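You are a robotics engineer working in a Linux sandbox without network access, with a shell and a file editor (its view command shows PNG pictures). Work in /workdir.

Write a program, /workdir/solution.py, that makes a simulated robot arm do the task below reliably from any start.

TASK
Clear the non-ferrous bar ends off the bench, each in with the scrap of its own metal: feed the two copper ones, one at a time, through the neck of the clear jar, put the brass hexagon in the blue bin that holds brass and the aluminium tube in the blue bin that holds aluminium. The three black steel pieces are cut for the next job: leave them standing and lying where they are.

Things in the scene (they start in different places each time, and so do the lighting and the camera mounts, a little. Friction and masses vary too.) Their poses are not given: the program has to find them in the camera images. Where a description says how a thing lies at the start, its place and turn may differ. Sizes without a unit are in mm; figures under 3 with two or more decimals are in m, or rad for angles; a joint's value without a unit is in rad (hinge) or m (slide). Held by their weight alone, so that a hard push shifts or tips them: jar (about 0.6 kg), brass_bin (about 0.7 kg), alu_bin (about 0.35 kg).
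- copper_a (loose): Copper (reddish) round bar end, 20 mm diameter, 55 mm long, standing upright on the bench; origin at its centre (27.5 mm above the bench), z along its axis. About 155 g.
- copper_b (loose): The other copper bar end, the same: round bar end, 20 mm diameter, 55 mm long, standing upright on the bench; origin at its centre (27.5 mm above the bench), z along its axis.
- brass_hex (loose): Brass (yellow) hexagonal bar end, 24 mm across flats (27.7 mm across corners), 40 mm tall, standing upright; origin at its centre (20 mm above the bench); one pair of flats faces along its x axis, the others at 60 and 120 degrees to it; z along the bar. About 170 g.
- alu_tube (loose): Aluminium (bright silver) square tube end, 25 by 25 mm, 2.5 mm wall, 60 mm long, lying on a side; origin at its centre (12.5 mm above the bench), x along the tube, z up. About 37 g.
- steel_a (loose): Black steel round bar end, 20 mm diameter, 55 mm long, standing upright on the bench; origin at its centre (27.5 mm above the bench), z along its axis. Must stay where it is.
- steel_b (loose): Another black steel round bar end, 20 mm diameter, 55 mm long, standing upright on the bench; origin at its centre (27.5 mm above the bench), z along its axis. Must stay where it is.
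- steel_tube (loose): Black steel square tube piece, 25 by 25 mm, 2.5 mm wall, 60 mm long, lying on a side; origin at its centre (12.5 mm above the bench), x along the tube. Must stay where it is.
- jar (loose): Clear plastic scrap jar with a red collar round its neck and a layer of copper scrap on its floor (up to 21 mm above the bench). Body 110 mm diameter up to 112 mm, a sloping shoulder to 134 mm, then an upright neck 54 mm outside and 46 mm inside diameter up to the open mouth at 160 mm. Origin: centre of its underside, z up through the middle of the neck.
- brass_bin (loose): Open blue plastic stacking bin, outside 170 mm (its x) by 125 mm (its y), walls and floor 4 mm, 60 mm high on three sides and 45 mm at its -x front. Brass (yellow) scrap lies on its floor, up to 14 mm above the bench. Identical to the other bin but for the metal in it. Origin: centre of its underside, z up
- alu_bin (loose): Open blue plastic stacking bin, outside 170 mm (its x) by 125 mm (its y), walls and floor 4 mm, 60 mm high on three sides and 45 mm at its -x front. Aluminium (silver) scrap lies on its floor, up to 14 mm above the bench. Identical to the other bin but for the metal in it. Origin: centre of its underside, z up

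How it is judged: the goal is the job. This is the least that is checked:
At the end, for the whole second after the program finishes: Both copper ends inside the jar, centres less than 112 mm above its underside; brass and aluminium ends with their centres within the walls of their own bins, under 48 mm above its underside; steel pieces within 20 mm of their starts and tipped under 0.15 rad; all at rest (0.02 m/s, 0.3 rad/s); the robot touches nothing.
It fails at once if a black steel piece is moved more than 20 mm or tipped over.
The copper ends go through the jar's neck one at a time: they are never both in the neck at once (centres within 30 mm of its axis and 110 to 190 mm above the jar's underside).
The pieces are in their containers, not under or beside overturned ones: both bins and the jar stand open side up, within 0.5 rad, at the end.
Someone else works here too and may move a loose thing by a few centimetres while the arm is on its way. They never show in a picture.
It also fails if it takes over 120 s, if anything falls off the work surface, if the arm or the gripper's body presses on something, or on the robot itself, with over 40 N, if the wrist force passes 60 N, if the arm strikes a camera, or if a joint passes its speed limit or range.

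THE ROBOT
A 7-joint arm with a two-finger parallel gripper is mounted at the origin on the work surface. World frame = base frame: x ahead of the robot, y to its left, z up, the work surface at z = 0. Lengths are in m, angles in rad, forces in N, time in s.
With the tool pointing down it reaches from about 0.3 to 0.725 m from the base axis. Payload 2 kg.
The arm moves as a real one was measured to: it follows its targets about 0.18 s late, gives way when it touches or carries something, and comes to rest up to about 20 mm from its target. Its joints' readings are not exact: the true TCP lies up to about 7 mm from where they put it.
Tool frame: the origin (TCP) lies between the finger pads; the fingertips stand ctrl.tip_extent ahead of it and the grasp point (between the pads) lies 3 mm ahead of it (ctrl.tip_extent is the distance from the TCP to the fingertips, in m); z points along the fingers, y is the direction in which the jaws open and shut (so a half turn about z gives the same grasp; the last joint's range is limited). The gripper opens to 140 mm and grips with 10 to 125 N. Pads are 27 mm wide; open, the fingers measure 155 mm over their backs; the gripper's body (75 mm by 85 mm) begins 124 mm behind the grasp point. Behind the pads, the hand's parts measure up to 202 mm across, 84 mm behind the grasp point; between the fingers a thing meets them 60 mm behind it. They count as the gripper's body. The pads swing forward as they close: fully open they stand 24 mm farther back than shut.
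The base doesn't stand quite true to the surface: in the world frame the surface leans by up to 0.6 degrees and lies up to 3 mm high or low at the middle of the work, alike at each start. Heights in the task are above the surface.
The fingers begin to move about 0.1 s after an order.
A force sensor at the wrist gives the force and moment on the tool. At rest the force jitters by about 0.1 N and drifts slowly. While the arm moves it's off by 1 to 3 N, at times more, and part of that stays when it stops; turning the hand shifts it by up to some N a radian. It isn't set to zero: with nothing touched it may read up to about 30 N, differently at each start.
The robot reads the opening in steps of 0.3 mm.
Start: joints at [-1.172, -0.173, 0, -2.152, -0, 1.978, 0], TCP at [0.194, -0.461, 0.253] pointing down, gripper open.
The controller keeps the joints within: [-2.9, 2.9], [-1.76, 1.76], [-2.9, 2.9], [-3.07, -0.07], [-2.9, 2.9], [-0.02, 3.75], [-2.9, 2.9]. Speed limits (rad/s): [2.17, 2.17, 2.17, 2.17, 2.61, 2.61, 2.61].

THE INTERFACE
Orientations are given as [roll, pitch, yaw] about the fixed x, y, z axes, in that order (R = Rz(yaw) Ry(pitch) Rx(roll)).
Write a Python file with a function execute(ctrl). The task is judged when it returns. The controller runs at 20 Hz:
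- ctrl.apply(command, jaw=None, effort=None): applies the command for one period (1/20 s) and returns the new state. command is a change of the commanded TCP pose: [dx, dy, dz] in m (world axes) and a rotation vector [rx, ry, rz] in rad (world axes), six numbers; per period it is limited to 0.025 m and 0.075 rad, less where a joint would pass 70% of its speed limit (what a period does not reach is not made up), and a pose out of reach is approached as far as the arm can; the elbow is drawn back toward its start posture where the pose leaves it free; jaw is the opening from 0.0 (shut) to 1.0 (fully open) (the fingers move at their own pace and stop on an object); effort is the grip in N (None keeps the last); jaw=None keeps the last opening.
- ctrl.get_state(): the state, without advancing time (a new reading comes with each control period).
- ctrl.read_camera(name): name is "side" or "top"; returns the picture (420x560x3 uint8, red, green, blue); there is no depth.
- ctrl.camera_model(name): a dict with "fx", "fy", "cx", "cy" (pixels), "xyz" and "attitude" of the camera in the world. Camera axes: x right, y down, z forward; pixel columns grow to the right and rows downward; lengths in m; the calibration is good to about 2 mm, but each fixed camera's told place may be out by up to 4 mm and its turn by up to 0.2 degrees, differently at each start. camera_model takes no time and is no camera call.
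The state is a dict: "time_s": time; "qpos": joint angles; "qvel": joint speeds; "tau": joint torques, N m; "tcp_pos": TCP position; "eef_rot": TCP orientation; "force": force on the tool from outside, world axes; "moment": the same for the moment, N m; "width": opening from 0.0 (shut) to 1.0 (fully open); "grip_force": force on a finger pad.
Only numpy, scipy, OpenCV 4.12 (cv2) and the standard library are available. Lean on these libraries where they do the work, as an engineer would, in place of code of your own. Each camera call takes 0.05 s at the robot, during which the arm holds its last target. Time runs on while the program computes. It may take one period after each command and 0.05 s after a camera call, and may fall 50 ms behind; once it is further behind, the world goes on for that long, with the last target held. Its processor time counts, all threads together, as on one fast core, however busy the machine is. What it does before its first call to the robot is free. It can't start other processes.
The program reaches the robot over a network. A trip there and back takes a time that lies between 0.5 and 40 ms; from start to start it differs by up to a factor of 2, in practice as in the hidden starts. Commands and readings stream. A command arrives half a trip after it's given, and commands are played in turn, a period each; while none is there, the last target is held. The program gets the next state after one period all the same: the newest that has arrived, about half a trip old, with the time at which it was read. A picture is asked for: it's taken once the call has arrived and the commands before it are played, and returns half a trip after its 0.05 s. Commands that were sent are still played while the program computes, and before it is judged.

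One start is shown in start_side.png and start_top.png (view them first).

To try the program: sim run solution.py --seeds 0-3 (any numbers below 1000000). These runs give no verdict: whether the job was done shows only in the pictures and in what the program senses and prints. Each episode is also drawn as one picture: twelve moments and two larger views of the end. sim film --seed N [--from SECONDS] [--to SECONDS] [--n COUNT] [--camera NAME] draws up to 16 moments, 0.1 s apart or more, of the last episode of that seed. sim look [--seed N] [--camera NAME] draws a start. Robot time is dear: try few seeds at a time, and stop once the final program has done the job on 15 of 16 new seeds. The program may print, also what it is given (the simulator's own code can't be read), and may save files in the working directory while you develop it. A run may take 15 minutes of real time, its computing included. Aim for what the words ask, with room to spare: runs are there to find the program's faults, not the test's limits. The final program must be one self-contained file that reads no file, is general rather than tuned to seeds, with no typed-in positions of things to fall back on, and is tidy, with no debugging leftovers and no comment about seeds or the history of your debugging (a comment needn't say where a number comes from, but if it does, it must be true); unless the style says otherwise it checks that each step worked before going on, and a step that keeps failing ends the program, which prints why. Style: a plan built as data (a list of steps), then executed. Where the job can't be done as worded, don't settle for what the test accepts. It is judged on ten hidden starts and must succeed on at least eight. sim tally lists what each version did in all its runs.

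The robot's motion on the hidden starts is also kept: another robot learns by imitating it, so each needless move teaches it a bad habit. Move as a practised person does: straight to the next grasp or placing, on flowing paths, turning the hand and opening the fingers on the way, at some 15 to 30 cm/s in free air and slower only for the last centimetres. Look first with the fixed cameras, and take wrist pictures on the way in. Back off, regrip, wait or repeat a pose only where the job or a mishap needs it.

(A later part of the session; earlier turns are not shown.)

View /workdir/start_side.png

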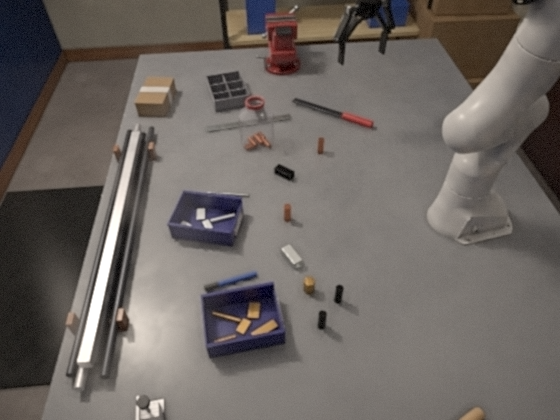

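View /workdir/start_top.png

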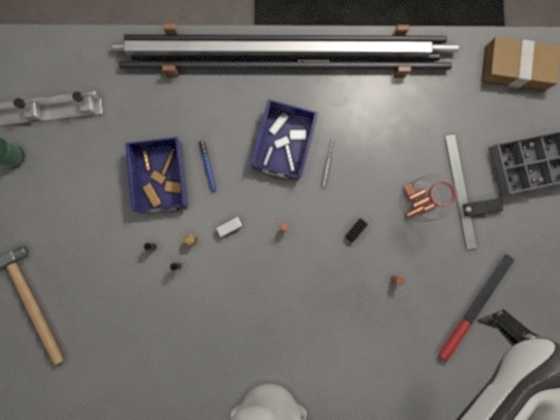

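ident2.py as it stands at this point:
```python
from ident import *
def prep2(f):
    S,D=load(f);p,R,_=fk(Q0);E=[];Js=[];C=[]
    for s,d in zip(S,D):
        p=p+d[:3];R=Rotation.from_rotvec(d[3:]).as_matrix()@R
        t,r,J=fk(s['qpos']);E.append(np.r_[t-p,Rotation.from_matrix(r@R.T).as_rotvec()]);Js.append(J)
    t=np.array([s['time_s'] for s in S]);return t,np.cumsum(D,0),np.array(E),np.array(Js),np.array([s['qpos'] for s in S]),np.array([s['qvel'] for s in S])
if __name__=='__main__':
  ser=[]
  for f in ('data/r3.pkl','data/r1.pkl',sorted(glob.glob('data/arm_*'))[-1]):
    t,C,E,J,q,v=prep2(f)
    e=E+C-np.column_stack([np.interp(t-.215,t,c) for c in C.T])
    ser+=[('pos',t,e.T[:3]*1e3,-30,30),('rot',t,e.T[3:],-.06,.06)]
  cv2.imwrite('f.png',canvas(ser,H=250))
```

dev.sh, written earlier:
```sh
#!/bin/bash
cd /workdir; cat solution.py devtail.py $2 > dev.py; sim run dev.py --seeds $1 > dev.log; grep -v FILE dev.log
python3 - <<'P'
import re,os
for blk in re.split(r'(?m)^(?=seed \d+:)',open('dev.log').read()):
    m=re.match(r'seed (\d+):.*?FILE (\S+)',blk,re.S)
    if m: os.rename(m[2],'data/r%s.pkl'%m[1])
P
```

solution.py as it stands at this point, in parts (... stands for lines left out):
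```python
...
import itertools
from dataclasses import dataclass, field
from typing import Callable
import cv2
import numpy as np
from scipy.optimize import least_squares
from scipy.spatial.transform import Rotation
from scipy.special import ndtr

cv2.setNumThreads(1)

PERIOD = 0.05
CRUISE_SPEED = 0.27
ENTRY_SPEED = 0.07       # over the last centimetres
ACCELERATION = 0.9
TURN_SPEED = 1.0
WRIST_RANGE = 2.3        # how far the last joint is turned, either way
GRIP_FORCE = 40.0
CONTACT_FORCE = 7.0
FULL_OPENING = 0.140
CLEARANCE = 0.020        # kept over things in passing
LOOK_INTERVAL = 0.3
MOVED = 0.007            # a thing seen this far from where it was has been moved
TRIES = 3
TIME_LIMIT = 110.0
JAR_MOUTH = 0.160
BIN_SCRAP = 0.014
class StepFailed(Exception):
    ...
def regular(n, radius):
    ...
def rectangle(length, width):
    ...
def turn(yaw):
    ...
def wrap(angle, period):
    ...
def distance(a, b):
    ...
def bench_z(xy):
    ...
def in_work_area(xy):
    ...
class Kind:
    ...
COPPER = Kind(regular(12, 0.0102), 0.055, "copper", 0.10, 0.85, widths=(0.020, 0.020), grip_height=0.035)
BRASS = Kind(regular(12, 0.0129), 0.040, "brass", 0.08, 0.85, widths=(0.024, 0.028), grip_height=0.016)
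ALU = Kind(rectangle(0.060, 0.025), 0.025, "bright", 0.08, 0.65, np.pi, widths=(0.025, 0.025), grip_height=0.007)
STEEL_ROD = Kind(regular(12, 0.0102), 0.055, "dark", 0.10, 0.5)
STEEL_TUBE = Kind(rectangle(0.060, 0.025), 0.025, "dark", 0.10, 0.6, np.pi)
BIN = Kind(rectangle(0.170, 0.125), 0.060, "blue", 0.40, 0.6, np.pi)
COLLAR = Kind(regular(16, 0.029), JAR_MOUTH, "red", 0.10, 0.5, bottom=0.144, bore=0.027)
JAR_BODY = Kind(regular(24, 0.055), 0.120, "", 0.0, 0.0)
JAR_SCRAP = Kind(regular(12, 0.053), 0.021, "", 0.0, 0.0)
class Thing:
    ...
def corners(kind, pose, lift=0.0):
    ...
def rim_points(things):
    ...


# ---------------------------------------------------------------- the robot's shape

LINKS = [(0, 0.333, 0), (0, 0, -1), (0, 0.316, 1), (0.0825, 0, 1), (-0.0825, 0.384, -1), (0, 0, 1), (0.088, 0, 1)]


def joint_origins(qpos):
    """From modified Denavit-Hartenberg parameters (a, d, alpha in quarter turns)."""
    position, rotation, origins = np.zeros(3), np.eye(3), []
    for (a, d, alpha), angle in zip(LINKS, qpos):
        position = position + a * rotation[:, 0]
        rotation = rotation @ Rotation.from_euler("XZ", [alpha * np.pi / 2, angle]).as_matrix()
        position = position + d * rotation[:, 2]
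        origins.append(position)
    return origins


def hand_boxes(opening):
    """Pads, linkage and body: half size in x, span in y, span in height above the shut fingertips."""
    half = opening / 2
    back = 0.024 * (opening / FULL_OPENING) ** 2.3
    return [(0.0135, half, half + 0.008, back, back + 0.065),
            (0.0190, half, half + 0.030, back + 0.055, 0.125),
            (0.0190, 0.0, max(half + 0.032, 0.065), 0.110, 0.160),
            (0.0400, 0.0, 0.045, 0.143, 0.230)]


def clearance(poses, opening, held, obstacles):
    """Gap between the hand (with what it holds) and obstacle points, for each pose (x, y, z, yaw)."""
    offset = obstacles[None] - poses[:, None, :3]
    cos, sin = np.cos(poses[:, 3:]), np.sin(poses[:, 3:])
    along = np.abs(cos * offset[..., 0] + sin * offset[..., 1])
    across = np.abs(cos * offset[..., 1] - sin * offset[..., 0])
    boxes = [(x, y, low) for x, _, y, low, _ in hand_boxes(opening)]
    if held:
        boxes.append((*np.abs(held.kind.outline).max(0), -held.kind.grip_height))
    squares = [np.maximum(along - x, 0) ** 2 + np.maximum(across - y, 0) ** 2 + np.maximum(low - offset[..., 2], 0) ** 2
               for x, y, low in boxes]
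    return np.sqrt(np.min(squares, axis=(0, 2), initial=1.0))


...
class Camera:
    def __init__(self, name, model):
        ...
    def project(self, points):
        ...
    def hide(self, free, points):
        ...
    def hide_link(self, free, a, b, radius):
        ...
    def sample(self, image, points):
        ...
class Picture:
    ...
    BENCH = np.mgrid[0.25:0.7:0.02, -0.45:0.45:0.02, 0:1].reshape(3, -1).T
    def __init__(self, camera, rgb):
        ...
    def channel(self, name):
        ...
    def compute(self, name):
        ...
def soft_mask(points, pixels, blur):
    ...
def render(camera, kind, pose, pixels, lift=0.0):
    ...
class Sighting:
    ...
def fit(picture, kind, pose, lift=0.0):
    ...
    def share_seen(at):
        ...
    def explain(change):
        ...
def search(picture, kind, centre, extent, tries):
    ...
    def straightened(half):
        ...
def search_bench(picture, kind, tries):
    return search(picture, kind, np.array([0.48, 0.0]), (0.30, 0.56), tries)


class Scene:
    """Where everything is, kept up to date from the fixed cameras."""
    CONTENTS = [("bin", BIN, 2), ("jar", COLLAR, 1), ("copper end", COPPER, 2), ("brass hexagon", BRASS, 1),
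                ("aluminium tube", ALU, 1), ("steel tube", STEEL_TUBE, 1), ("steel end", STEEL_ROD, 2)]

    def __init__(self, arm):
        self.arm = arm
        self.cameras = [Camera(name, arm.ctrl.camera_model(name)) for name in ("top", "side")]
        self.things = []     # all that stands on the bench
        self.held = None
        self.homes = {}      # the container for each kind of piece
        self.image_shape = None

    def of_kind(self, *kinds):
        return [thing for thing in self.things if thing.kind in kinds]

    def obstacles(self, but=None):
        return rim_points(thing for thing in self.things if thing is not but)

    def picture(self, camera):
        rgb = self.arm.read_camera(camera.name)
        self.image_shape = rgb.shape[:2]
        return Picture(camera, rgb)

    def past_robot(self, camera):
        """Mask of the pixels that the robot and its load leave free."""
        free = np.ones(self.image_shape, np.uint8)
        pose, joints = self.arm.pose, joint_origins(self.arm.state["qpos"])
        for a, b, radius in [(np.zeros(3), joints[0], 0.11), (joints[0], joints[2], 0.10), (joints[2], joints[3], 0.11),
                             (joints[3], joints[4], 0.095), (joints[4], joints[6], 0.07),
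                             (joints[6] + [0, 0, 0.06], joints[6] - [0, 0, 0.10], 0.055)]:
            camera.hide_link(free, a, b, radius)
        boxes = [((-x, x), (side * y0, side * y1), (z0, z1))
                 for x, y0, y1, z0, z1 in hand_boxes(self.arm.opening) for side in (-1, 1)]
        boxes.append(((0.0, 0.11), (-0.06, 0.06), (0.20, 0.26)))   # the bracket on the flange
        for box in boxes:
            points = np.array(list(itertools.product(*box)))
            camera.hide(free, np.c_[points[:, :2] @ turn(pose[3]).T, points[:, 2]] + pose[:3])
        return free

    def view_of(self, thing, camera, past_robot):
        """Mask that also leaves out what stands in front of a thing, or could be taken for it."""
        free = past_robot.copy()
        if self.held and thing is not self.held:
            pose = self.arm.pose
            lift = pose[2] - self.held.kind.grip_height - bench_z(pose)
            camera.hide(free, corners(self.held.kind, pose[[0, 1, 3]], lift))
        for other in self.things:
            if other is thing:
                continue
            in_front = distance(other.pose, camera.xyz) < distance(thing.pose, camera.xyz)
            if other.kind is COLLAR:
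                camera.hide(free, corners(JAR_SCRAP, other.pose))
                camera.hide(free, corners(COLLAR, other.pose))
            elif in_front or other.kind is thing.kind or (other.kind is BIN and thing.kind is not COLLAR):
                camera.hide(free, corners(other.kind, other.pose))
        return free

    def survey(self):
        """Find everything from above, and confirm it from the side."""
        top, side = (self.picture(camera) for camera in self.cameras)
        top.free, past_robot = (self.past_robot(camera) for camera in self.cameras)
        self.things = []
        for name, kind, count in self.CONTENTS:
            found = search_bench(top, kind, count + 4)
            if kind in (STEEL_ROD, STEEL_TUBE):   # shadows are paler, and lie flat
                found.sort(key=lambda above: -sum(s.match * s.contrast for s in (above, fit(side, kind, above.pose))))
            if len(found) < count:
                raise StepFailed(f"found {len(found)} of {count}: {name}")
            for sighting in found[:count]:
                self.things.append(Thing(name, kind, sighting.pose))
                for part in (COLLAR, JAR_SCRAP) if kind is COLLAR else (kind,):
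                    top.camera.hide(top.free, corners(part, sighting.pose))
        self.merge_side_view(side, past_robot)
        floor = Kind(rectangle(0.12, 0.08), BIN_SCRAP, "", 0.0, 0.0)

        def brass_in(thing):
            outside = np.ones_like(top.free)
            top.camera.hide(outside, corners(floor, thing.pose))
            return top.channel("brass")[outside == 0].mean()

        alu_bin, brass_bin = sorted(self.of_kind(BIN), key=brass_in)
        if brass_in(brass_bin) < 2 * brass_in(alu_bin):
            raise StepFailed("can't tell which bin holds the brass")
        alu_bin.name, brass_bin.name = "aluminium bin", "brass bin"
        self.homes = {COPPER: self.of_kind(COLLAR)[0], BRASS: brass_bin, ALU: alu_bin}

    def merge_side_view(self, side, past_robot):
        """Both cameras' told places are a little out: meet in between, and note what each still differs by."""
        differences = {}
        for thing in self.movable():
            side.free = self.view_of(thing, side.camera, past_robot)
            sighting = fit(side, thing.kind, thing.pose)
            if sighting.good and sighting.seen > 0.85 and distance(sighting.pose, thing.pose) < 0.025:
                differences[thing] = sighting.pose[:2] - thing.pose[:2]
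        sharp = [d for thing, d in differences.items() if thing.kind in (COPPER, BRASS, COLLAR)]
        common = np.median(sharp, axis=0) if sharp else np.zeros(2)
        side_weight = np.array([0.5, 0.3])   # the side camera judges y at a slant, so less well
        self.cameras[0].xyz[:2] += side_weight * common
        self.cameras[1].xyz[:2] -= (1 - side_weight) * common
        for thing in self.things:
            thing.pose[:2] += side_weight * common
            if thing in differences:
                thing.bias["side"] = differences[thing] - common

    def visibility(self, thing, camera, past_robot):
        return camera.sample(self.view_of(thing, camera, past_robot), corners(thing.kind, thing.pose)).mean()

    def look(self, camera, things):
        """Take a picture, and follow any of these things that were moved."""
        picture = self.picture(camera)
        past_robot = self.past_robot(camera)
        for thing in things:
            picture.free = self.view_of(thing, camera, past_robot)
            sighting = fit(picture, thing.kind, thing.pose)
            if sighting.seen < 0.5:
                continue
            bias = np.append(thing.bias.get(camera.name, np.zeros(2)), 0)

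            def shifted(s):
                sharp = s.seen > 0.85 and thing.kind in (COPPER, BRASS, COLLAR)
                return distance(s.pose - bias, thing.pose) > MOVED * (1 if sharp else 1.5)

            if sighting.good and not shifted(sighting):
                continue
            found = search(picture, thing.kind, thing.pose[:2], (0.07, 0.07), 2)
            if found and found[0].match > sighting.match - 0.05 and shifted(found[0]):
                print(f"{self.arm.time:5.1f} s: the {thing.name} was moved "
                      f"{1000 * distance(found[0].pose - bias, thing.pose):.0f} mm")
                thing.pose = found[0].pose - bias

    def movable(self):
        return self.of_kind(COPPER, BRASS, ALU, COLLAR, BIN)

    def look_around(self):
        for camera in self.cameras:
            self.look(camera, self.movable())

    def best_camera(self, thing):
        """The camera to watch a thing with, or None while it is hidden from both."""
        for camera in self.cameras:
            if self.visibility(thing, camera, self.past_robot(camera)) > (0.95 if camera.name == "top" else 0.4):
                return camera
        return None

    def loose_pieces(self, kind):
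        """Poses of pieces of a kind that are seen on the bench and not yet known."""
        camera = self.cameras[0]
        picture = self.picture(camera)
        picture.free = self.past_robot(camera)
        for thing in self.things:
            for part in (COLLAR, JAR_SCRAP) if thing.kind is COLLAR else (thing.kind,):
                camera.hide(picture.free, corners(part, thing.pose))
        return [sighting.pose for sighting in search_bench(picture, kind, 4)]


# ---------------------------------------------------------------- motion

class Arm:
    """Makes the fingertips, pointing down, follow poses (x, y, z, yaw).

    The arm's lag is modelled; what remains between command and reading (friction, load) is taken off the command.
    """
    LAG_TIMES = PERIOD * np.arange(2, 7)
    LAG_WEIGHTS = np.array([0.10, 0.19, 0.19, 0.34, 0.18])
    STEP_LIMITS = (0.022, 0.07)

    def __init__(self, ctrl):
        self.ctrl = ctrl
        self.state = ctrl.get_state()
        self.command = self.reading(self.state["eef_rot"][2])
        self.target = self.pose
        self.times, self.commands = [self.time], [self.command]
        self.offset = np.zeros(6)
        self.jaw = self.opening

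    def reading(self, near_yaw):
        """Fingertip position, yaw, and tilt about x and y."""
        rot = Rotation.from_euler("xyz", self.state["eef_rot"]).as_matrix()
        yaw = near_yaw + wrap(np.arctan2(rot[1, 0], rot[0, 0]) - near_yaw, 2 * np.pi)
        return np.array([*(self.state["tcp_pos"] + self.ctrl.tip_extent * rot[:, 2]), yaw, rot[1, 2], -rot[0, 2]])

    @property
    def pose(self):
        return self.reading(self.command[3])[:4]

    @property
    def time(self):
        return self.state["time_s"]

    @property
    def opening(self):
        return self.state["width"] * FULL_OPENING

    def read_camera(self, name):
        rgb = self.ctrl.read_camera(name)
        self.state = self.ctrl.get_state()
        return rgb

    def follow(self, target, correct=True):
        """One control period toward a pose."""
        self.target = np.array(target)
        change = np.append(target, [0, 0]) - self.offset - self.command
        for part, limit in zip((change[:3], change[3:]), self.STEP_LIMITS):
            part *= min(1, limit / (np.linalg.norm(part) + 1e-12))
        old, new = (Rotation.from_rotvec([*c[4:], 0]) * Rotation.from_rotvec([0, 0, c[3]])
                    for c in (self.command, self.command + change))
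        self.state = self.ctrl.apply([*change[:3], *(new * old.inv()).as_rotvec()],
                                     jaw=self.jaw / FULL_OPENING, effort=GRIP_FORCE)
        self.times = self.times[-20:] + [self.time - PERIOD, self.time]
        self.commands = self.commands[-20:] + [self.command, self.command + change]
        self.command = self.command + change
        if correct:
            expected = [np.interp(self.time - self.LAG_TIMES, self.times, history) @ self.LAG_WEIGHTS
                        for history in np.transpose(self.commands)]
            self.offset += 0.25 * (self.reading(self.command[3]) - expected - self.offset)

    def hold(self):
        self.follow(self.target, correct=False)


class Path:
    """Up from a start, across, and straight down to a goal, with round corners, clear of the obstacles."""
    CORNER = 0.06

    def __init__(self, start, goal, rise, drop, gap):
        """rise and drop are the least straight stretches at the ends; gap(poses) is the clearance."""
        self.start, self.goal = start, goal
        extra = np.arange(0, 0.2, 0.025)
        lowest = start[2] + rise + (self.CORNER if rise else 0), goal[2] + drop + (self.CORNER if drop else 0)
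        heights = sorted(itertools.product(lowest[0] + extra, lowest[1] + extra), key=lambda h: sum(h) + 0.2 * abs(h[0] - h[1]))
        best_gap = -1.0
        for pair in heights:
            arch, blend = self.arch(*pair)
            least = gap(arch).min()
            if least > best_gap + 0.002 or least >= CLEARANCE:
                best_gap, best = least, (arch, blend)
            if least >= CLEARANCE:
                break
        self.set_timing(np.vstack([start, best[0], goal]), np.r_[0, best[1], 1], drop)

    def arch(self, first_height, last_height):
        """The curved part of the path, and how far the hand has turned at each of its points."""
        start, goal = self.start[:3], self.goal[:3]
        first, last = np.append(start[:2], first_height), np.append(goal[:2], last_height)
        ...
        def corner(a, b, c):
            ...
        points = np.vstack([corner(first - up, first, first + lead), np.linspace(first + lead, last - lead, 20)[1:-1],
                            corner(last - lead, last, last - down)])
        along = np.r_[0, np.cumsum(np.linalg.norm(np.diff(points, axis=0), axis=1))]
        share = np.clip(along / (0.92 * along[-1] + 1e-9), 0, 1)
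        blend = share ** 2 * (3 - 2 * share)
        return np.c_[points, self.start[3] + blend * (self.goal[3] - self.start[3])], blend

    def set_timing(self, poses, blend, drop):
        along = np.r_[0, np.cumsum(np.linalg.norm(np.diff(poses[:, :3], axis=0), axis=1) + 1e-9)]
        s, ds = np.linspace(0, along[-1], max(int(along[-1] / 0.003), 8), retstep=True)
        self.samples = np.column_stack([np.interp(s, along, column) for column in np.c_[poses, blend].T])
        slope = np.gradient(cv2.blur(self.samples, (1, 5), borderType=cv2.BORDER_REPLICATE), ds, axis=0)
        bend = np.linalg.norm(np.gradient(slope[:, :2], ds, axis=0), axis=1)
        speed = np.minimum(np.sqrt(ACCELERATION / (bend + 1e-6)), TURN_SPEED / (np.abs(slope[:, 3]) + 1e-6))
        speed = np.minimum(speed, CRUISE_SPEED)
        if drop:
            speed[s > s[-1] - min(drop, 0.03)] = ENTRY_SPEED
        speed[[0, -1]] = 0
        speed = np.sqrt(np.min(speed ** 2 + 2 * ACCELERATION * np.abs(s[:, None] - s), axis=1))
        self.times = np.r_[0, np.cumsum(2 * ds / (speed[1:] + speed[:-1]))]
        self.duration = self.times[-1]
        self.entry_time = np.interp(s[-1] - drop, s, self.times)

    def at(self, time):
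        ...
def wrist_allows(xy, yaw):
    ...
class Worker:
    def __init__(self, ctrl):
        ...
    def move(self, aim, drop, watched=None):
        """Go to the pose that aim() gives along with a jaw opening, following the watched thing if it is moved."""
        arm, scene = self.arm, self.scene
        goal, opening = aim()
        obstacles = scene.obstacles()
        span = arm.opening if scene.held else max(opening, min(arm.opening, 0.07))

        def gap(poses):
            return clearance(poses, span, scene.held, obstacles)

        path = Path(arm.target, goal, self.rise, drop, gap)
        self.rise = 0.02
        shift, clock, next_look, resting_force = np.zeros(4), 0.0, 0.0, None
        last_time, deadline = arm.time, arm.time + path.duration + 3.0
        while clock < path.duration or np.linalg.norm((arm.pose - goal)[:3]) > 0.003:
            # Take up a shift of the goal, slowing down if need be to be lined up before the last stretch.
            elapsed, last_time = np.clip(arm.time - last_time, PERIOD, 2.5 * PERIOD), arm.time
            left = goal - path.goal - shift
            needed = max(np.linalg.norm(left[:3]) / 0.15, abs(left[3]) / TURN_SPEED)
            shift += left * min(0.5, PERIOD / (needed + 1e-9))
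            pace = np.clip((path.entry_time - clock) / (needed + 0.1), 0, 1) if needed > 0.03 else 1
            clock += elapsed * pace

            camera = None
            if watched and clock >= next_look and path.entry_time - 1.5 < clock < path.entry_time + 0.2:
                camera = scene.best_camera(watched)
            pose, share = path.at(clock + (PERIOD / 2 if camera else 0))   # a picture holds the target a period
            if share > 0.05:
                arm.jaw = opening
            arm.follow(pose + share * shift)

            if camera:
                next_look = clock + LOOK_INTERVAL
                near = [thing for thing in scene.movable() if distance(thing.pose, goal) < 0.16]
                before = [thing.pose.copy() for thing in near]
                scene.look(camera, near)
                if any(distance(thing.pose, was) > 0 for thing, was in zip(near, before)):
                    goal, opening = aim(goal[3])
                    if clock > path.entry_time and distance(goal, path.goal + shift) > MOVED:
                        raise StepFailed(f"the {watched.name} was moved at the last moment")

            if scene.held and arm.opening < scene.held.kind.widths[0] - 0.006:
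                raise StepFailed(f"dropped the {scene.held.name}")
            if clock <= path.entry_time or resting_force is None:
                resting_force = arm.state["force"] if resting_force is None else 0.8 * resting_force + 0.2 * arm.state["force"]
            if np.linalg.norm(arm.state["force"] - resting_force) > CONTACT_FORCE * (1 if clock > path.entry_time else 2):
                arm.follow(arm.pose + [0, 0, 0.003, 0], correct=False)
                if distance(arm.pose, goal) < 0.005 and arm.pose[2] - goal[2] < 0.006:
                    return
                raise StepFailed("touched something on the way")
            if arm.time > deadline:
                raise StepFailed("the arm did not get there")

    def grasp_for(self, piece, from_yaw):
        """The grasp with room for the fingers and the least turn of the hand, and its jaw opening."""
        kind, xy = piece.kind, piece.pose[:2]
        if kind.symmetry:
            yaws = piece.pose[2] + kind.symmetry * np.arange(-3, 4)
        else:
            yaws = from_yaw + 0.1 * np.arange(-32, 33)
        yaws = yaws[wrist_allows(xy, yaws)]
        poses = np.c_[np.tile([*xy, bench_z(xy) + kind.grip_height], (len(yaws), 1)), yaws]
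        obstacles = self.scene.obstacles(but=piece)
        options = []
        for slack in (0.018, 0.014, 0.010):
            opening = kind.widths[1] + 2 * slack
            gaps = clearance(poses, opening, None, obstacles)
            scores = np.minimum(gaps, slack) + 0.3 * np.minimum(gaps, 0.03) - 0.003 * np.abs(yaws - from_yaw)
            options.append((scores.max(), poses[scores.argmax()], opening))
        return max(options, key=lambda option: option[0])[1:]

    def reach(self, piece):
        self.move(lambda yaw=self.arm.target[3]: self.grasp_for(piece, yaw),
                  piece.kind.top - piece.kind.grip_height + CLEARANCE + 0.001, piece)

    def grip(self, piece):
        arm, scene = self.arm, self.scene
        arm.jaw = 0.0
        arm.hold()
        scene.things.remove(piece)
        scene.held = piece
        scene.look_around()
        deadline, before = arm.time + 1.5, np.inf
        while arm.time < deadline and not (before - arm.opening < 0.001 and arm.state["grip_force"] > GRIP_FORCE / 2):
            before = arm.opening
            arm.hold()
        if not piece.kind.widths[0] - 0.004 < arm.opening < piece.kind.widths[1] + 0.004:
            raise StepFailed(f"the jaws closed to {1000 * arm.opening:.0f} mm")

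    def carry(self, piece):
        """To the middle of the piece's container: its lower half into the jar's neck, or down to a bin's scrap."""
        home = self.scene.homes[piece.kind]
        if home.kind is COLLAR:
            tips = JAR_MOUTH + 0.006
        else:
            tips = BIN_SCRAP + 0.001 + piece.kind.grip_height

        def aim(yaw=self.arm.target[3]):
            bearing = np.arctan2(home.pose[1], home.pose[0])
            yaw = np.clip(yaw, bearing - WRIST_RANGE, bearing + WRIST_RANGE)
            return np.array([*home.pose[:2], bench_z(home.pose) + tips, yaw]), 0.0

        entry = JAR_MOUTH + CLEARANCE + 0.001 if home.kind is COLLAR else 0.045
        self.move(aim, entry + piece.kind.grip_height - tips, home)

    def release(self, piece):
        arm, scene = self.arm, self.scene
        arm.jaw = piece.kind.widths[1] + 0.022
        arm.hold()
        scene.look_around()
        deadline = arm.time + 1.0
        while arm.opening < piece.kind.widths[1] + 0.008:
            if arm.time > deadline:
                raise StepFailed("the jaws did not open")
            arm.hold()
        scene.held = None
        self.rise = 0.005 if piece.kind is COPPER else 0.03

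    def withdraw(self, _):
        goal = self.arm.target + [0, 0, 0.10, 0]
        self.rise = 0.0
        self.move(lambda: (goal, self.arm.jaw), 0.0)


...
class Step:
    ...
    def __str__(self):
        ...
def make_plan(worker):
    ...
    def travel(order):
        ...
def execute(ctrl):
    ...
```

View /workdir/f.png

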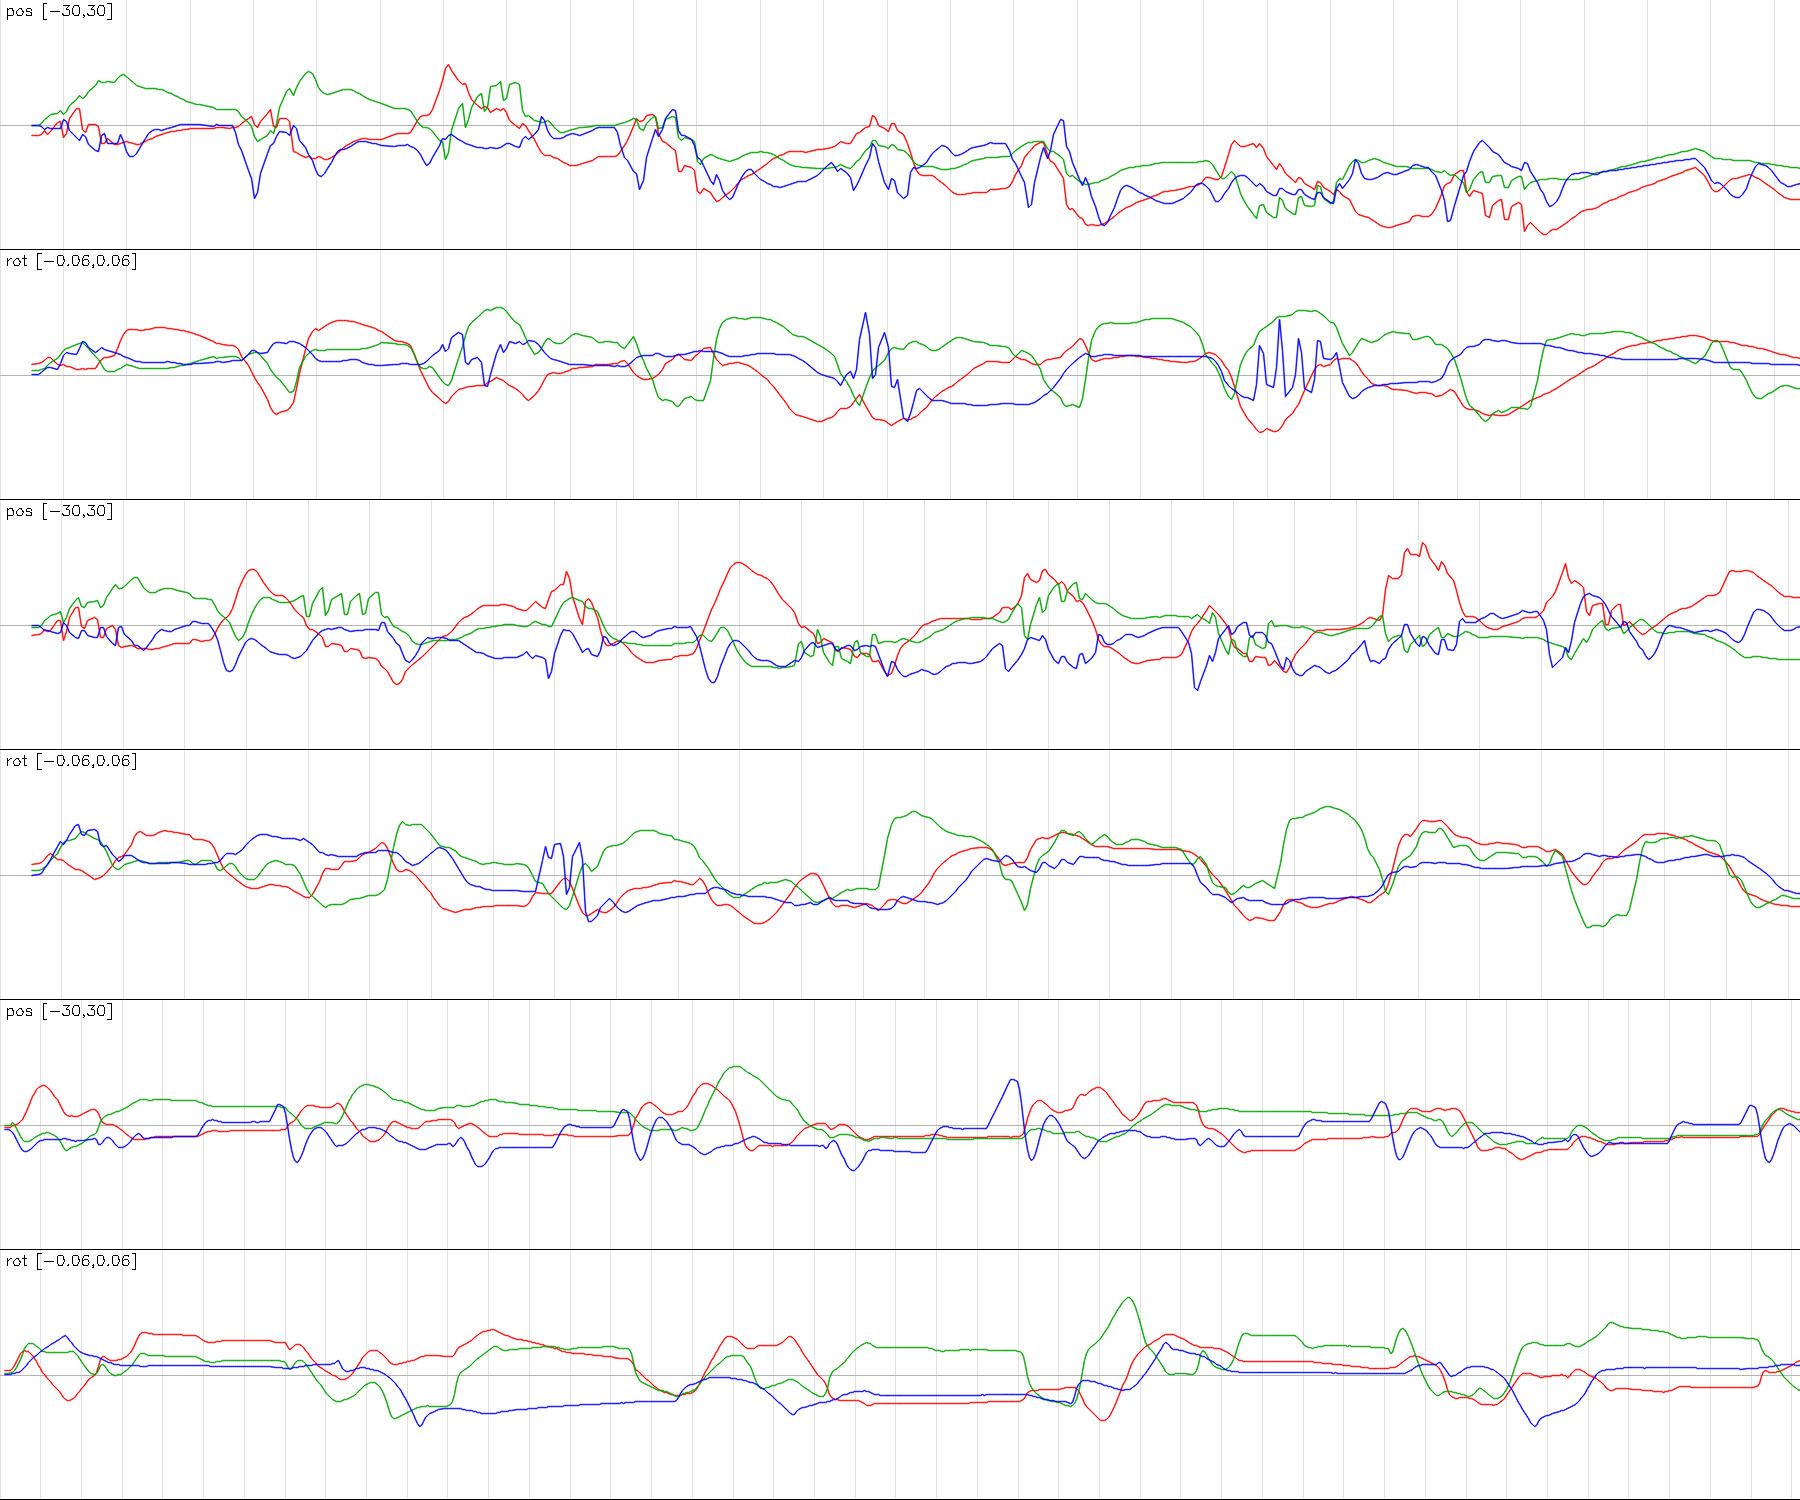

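```bash
cd /workdir; cat > ident3.py <<'E'
from ident2 import *
from scipy.ndimage import gaussian_filter1d as gf
Kq=np.diag([40,30,50,25,35,25,10.]);Kx=np.diag([400,400,400,15,15,15.])
data=[prep2(f) for f in ['data/r%d.pkl'%i for i in range(4)]+sorted(glob.glob('data/arm_*'))[-1:]]
taps=np.arange(1,13)*.05
for mode in ('none','diag','droid'):
  X=[];Y=[]
  for t,C,E,J,q,v in data:
    tt=np.ravel(np.c_[t-.05,t]);CC=np.ravel(np.stack([np.vstack([C[:1]*0,C[:-1]]),C],1)).reshape(-1,6)
    h=np.zeros(7);H=[]
    for dq in np.diff(q,axis=0,prepend=q[:1]): h=np.clip(h+dq/.002,-1,1);H.append(h)
    H=np.array(H)
    az=np.array([np.arctan2(*fk(x)[0][1::-1]) for x in q]);Rz=np.array([[[np.cos(a),np.sin(a),0],[-np.sin(a),np.cos(a),0],[0,0,1]] for a in az])
    U=np.stack([np.column_stack([np.interp(t-k,tt,c) for c in CC.T[:3]])-C[:,:3] for k in taps],-1)
    if mode=='droid':
        F=[]
        for j in J:
            jf=j.copy();jf[:3]+=np.cross(j[3:].T,[0,0,.222]).T
            F.append(j[:3]@np.linalg.inv(Kq+jf.T@Kx@jf))
        F=np.array(F)*H[:,None]
    else: F=J[:,:3]*H[:,None]*(mode=='diag')
    U=Rz@U;F=Rz@F;y=(Rz@E[:,:3,None])[...,0]
    UU=np.concatenate([U*np.eye(3)[k][None,:,None] for k in range(3)],-1)
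    x=np.concatenate([UU,F],-1)
    hp=lambda a:a-gf(a,30,axis=0)
    X.append(hp(x));Y.append(hp(y))
  X=np.concatenate(X).reshape(-1,43);Y=np.concatenate(Y).ravel()
  D=np.kron(np.eye(3),np.diff(np.eye(12),2,axis=0))*.05
  c=np.linalg.lstsq(np.vstack([X,np.c_[D,np.zeros((30,7))]]),np.r_[Y,np.zeros(30)],rcond=None)[0]
  print(mode,(X@c-Y).reshape(-1,3).std(0),c[36:])
  for k in range(3): w=c[12*k:12*k+12];print('  ',(1-w.sum()).round(2),w.round(2),'lag',(w@taps).round(3))
E
python3 ident3.py
```

```text
none [0.0037 0.0022 0.0029] [0. 0. 0. 0. 0. 0. 0.]
   0.0 [-0.1   0.11  0.25  0.3   0.25  0.17  0.04 -0.06 -0.11 -0.09  0.02  0.21] lag 0.255
   -0.05 [ 0.05  0.14  0.21  0.23  0.21  0.17  0.11  0.06  0.03 -0.01 -0.06 -0.09] lag 0.183
   0.11 [-0.16  0.04  0.2   0.27  0.28  0.22  0.11  0.05  0.01 -0.03 -0.06 -0.04] lag 0.208
diag [0.0026 0.0016 0.0028] [-0.0006 -0.0024 -0.0008 -0.0027 -0.0099 -0.0121 -0.    ]
   0.02 [-0.01  0.1   0.19  0.21  0.19  0.12  0.06  0.   -0.02 -0.    0.04  0.1 ] lag 0.258
   -0.04 [ 0.07  0.14  0.21  0.23  0.21  0.17  0.12  0.06  0.02 -0.03 -0.06 -0.08] lag 0.177
   0.12 [-0.15  0.04  0.19  0.27  0.27  0.21  0.12  0.06  0.01 -0.03 -0.05 -0.05] lag 0.203
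droid [0.002  0.0016 0.0024] [-0.42   -0.9696 -0.3063 -0.4887 -0.588  -0.58   -0.2957]
   0.03 [0.   0.1  0.19 0.21 0.18 0.12 0.06 0.02 0.01 0.01 0.03 0.04] lag 0.237
   -0.05 [ 0.07  0.14  0.21  0.23  0.2   0.17  0.12  0.06  0.02 -0.02 -0.06 -0.09] lag 0.173
   0.01 [-0.03  0.11  0.21  0.25  0.23  0.18  0.11  0.07  0.04  0.   -0.05 -0.11] lag 0.188
```

```bash
cd /workdir; python3 - <<'E'
s=open('solution.py').read()
def rep(a,b):
    global s
    assert s.count(a)==1,a
    s=s.replace(a,b)
def between(a,b,new):
    global s
    i=s.index(a);j=s.index(b,i);s=s[:i]+new+s[j:]
between("def joint_origins","def hand_boxes",'''def joint_frames(qpos):
    """The joints' origins and axes, from modified Denavit-Hartenberg parameters (a, d, alpha in quarter turns)."""
    position, rotation, origins, axes = np.zeros(3), np.eye(3), [], []
    for (a, d, alpha), angle in zip(LINKS, qpos):
        position = position + a * rotation[:, 0]
        rotation = rotation @ Rotation.from_euler("XZ", [alpha * np.pi / 2, angle]).as_matrix()
        position = position + d * rotation[:, 2]
        origins.append(position)
        axes.append(rotation[:, 2])
    return np.array(origins), np.array(axes)


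''')
rep('joint_origins(self.arm.state["qpos"])','joint_frames(self.arm.state["qpos"])[0]')
between("class Arm:","class Path:",'''class Arm:
    """Makes the fingertips, pointing down, follow poses (x, y, z, yaw).

    The command leads by as much as the joints' friction holds the hand back. What the reading
    then still differs by from a model of the arm's lag is taken off the command.
    """
    LAG_TIMES = PERIOD * np.arange(1, 13)
    LAG_WEIGHTS = np.array([0.02, 0.115, 0.20, 0.23, 0.205, 0.16, 0.10, 0.05, 0.02, -0.02, -0.04, -0.04])
    JOINT_STIFFNESS = np.diag([40.0, 30, 50, 25, 35, 25, 10])
    FLANGE_STIFFNESS = np.diag([400.0, 400, 400, 15, 15, 15])
    FRICTION = np.array([0.4, 0.9, 0.3, 0.5, 0.5, 0.55, 0.3])
    CORRECTION_GAIN = np.array([0.25, 0.25, 0.2, 0.1, 0.1, 0.2])

    def __init__(self, ctrl):
        self.ctrl = ctrl
        self.state = ctrl.get_state()
        self.command = self.reading(self.state["eef_rot"][2])
        self.target = self.pose
        self.times, self.history = [self.time], [self.command]
        self.offset = np.zeros(6)
        self.sliding = np.zeros(7)   # the way each joint was last sent, from -1 to 1
        self.jaw = self.opening

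    def reading(self, near_yaw):
        """Fingertip position, tilt about x and y, and yaw."""
        rot = Rotation.from_euler("xyz", self.state["eef_rot"]).as_matrix()
        yaw = near_yaw + wrap(np.arctan2(rot[1, 0], rot[0, 0]) - near_yaw, 2 * np.pi)
        return np.array([*(self.state["tcp_pos"] + self.ctrl.tip_extent * rot[:, 2]), rot[1, 2], -rot[0, 2], yaw])

    @property
    def pose(self):
        return self.reading(self.command[5])[[0, 1, 2, 5]]

    @property
    def time(self):
        return self.state["time_s"]

    @property
    def opening(self):
        return self.state["width"] * FULL_OPENING

    def read_camera(self, name):
        rgb = self.ctrl.read_camera(name)
        self.state = self.ctrl.get_state()
        return rgb

    def follow(self, target, correct=True):
        """One control period toward a pose."""
        origins, axes = joint_frames(self.state["qpos"])
        at_tips, at_flange = (np.vstack([np.cross(axes, point - origins).T, axes.T])
                              for point in (self.pose[:3], origins[6] + 0.107 * axes[6]))
        inverse = np.linalg.pinv(at_tips)
        wanted = np.insert(target, 3, [0, 0]) - self.offset
        elbow_motion = (np.eye(7) - inverse @ at_tips) @ self.state["qvel"] * PERIOD
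        self.sliding = np.clip(self.sliding + (inverse @ (wanted - self.history[-1]) + elbow_motion) / 0.004, -1, 1)
        stiffness = self.JOINT_STIFFNESS + at_flange.T @ self.FLANGE_STIFFNESS @ at_flange
        lead = at_tips @ np.linalg.solve(stiffness, self.FRICTION * self.sliding)

        # Stay within what a period can do, since the controller drops the rest.
        change = wanted + lead - self.command
        change /= max(1, np.linalg.norm(change[:3]) / 0.024, np.linalg.norm(change[3:]) / 0.07,
                      np.abs(inverse @ change).max() / 0.065)
        old, new = (Rotation.from_rotvec([*c[3:5], 0]) * Rotation.from_rotvec([0, 0, c[5]])
                    for c in (self.command, self.command + change))
        rotation = new * old.inv()
        tool = np.array([0, 0, self.ctrl.tip_extent])
        self.state = self.ctrl.apply([*(change[:3] + rotation.apply(tool) - tool), *rotation.as_rotvec()],
                                     jaw=self.jaw / FULL_OPENING, effort=GRIP_FORCE)
        self.target, self.command = np.array(target), self.command + change
        self.times = self.times[-30:] + [self.time - PERIOD, self.time]
        self.history = self.history[-30:] + [self.history[-1], self.command - lead]
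        if correct:
            expected = [np.interp(self.time - self.LAG_TIMES, self.times, column) @ self.LAG_WEIGHTS
                        for column in np.transpose(self.history)]
            self.offset += self.CORRECTION_GAIN * (self.reading(self.command[5]) - expected - self.offset)

    def hold(self):
        self.follow(self.target, correct=False)


''')
between("    def __init__(self, start, goal, rise, drop, gap):","    def set_timing",'''    def __init__(self, start, goal, rise, drop, floor, gap):
        """rise and drop: straight stretches at the ends. floor: least height to cross at. gap(poses): clearance."""
        self.start, self.goal = start, goal
        above_start, above_goal = start[:3] + [0, 0, rise], goal[:3] + [0, 0, drop]
        extra = np.arange(0, 0.2, 0.025)
        heights = itertools.product(max(above_start[2] + (0.025 if rise else 0), floor) + extra,
                                    max(above_goal[2] + 0.04, floor) + extra)
        options = []
        for first, last in sorted(heights, key=lambda h: sum(h) + 0.2 * abs(h[0] - h[1])):
            arch, along = self.arch(above_start, first, last, above_goal)
            gaps = gap(arch[:, :4])
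            wanted = np.minimum(gaps[0] + 0.15 * along, gaps[-1] + 0.15 * (along[-1] - along))
            shortfall = np.max(np.minimum(wanted, CLEARANCE) - gaps)
            options.append((shortfall + 0.02 * along[-1], arch))
            if shortfall < 0.001:
                break
        arch = min(options, key=lambda option: option[0])[1]
        self.set_timing(np.vstack([np.append(start, 0), arch, np.append(goal, 1)]), drop)

    def arch(self, start, first_height, last_height, goal):
        """The curved part of the path as poses, each with the share of the turn made; and the way along it."""
        first, last = np.append(start[:2], first_height), np.append(goal[:2], last_height)
        lead = (last - first) * min(0.5, 0.14 / (np.linalg.norm(last - first) + 1e-9))
        t = np.linspace(0, 1, 20)[:, None]

        def corner(a, b, c):
            return (1 - t) ** 2 * a + 2 * t * (1 - t) * b + t ** 2 * c

        up, down = ([0, 0, min(self.CORNER, high[2] - low[2])] for high, low in ((first, start), (last, goal)))
        points = np.vstack([corner(first - up, first, first + lead), np.linspace(first + lead, last - lead, 20)[1:-1],
                            corner(last - lead, last, last - down)])
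        along = np.r_[0, np.cumsum(np.linalg.norm(np.diff(points, axis=0), axis=1))]
        share = np.clip(along / (0.92 * along[-1] + 1e-9), 0, 1)
        share = share ** 2 * (3 - 2 * share)
        return np.c_[points, self.start[3] + share * (self.goal[3] - self.start[3]), share], along

''')
rep("def set_timing(self, poses, blend, drop)","def set_timing(self, poses, drop)")
rep("np.c_[poses, blend].T","poses.T")
rep("    CORNER = 0.06\n","    CORNER = 0.08\n")
rep("CRUISE_SPEED = 0.27","CRUISE_SPEED = 0.26")
rep("ACCELERATION = 0.9","ACCELERATION = 0.7")
rep("path = Path(arm.target, goal, self.rise, drop, gap)","path = Path(arm.target, goal, self.rise, drop, 0.10 + (scene.hang if scene.held else 0), gap)")
rep("while clock < path.duration or np.linalg.norm((arm.pose - goal)[:3]) > 0.003:","while clock < path.duration or distance(arm.pose, goal) > 0.005 or abs(arm.pose[2] - goal[2]) > 0.005:")
rep("        self.held = None\n        self.homes","        self.held = None\n        self.hang = 0.0      # how far the held piece reaches below the fingertips\n        self.homes")
rep("pose[2] - self.held.kind.grip_height - bench_z(pose)","pose[2] - self.hang - bench_z(pose)")
rep("def clearance(poses, opening, held, obstacles):","def clearance(poses, opening, obstacles, held=None, hang=0.0):")
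rep("-held.kind.grip_height))","-hang))")
rep("clearance(poses, span, scene.held, obstacles)","clearance(poses, span, obstacles, scene.held, scene.hang)")
rep("clearance(poses, opening, None, obstacles)","clearance(poses, opening, obstacles)")
rep("        scene.held = piece\n","        scene.held, scene.hang = piece, piece.kind.grip_height\n")
rep("piece.kind.widths[0] - 0.004 <","piece.kind.widths[0] - 0.006 <")
rep("widths[0] - 0.006:","widths[0] - 0.008:")
rep('''mm")

    def carry''','''mm")
        scene.hang = arm.pose[2] - bench_z(arm.pose)

    def carry''')
rep("BIN_SCRAP + 0.001 + piece.kind.grip_height","BIN_SCRAP + 0.002 + self.scene.hang")
rep("entry = JAR_MOUTH + CLEARANCE + 0.001 if","entry = JAR_MOUTH + 0.015 if")
rep("entry + piece.kind.grip_height - tips","entry + self.scene.hang - tips")
rep("piece.kind.grip_height + CLEARANCE + 0.001","piece.kind.grip_height + 0.015")
rep("self.rise = 0.02\n","self.rise = 0.01\n")
rep("self.rise = 0.005 if piece.kind is COPPER else 0.03","self.rise = 0.002 if piece.kind is COPPER else 0.025")
rep("        goal = self.arm.target + [0, 0, 0.10, 0]\n        self.rise = 0.0\n        self.move(lambda: (goal, self.arm.jaw), 0.0)\n",
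"""        start = self.arm.target
        for share in np.linspace(0, 1, 14):
            self.arm.follow(start + [0, 0, 0.10 * share ** 2 * (3 - 2 * share), 0])
        for _ in range(4):
            self.arm.hold()
""")
open('solution.py','w').write(s)
E
sed -i 's/t-.215/t-.195/' an.py; ./dev.sh 3; python3 an.py 3
```

View /workdir/f.png

```text
seed 3: ran (23.34 s, 0.49 s of it while the program computed)
  peaks (forces smoothed over 0.04 s; joint_speed as a share of its limit): {'wrist_N': 7.1, 'joint_speed': 0.58}; upsets: ['copper_a was moved 25 mm at 6.0 s']
  printed:
      [2.8 grip brass hexagon w=22.8]
      6.3 s: the copper end was moved 25 mm
      [8.0 grip copper end w=17.3]
      [13.0 grip copper end w=17.3]
      [18.6 grip aluminium tube w=23.1]
    Done
seed 3 drawn, picture: /workdir/pics/film_31_3.png
1 run
2.48 ('reach', 'brass hexagon') [ 0.1 -0.9  3.6] [0.1 0.3]
2.83 ('grip', 'brass hexagon') [ 2.  -0.8  1.6] [0.1 0.1]
4.69 ('carry', 'brass hexagon') [-0.1 -3.4  3.7] [-0.2  0.4]
4.97 ('release', 'brass hexagon') [ 3.5 -1.1  2.5] [0.  0.1]
7.67 ('reach', 'copper end') [-1.9 -2.1  4.8] [0.  0.1]
8.03 ('grip', 'copper end') [-1.9  0.4 -1.9] [-0.2  0.2]
10.44 ('carry', 'copper end') [4.4 1.8 2.1] [-0.3 -0.2]
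10.64 ('release', 'copper end') [ 2.7 -0.   1.3] [-0.  -0.4]
12.60 ('reach', 'copper end') [-1.5 -0.1  3.4] [-0.   0.3]
12.96 ('grip', 'copper end') [0.8 0.6 0.4] [0.  0.2]
15.07 ('carry', 'copper end') [3.5 2.7 3.8] [-0.5  0.1]
15.27 ('release', 'copper end') [1.1 1.1 1.7] [-0.3  0. ]
18.23 ('reach', 'aluminium tube') [-2.1  0.7  4.3] [-0. -0.]
18.58 ('grip', 'aluminium tube') [-0.3  0.2 -0.1] [-0.  -0.1]
20.94 ('carry', 'aluminium tube') [0.8 0.9 2.8] [-0.7  0.2]
21.14 ('release', 'aluminium tube') [2.9 1.  2.8] [-0.4  0.2]
22.04 ('withdraw', '') [3.  0.3 8.1] [0.8 0.1]
['t0.1', 's0.1', 't0.6', 't0.9', 't1.2', 't1.5', 's1.8', 't2.6', 's2.6', 's2.9', 's3.2', 's3.5', 's3.8', 's4.1', 't4.8', 's4.8', 't5.7', 't6.0', 't6.3', 's6.6', 's6.9', 's7.2', 't7.8', 's7.8', 't8.2', 't8.5', 't8.8', 's9.1', 's9.4', 's9.7', 't10.5', 's10.6', 's10.8', 's11.1', 's11.3', 's11.7', 's11.9', 't12.7', 's12.8', 's13.1', 's13.4', 's13.7', 's14.0', 's14.3', 's14.6', 't15.2', 's15.2', 't16.2', 't16.5', 's16.8', 's17.1', 's17.4', 's17.7', 't18.3', 's18.4', 't19.0', 't19.3', 't19.6', 's19.9', 's20.2', 's20.5', 't21.0', 's21.1']
```

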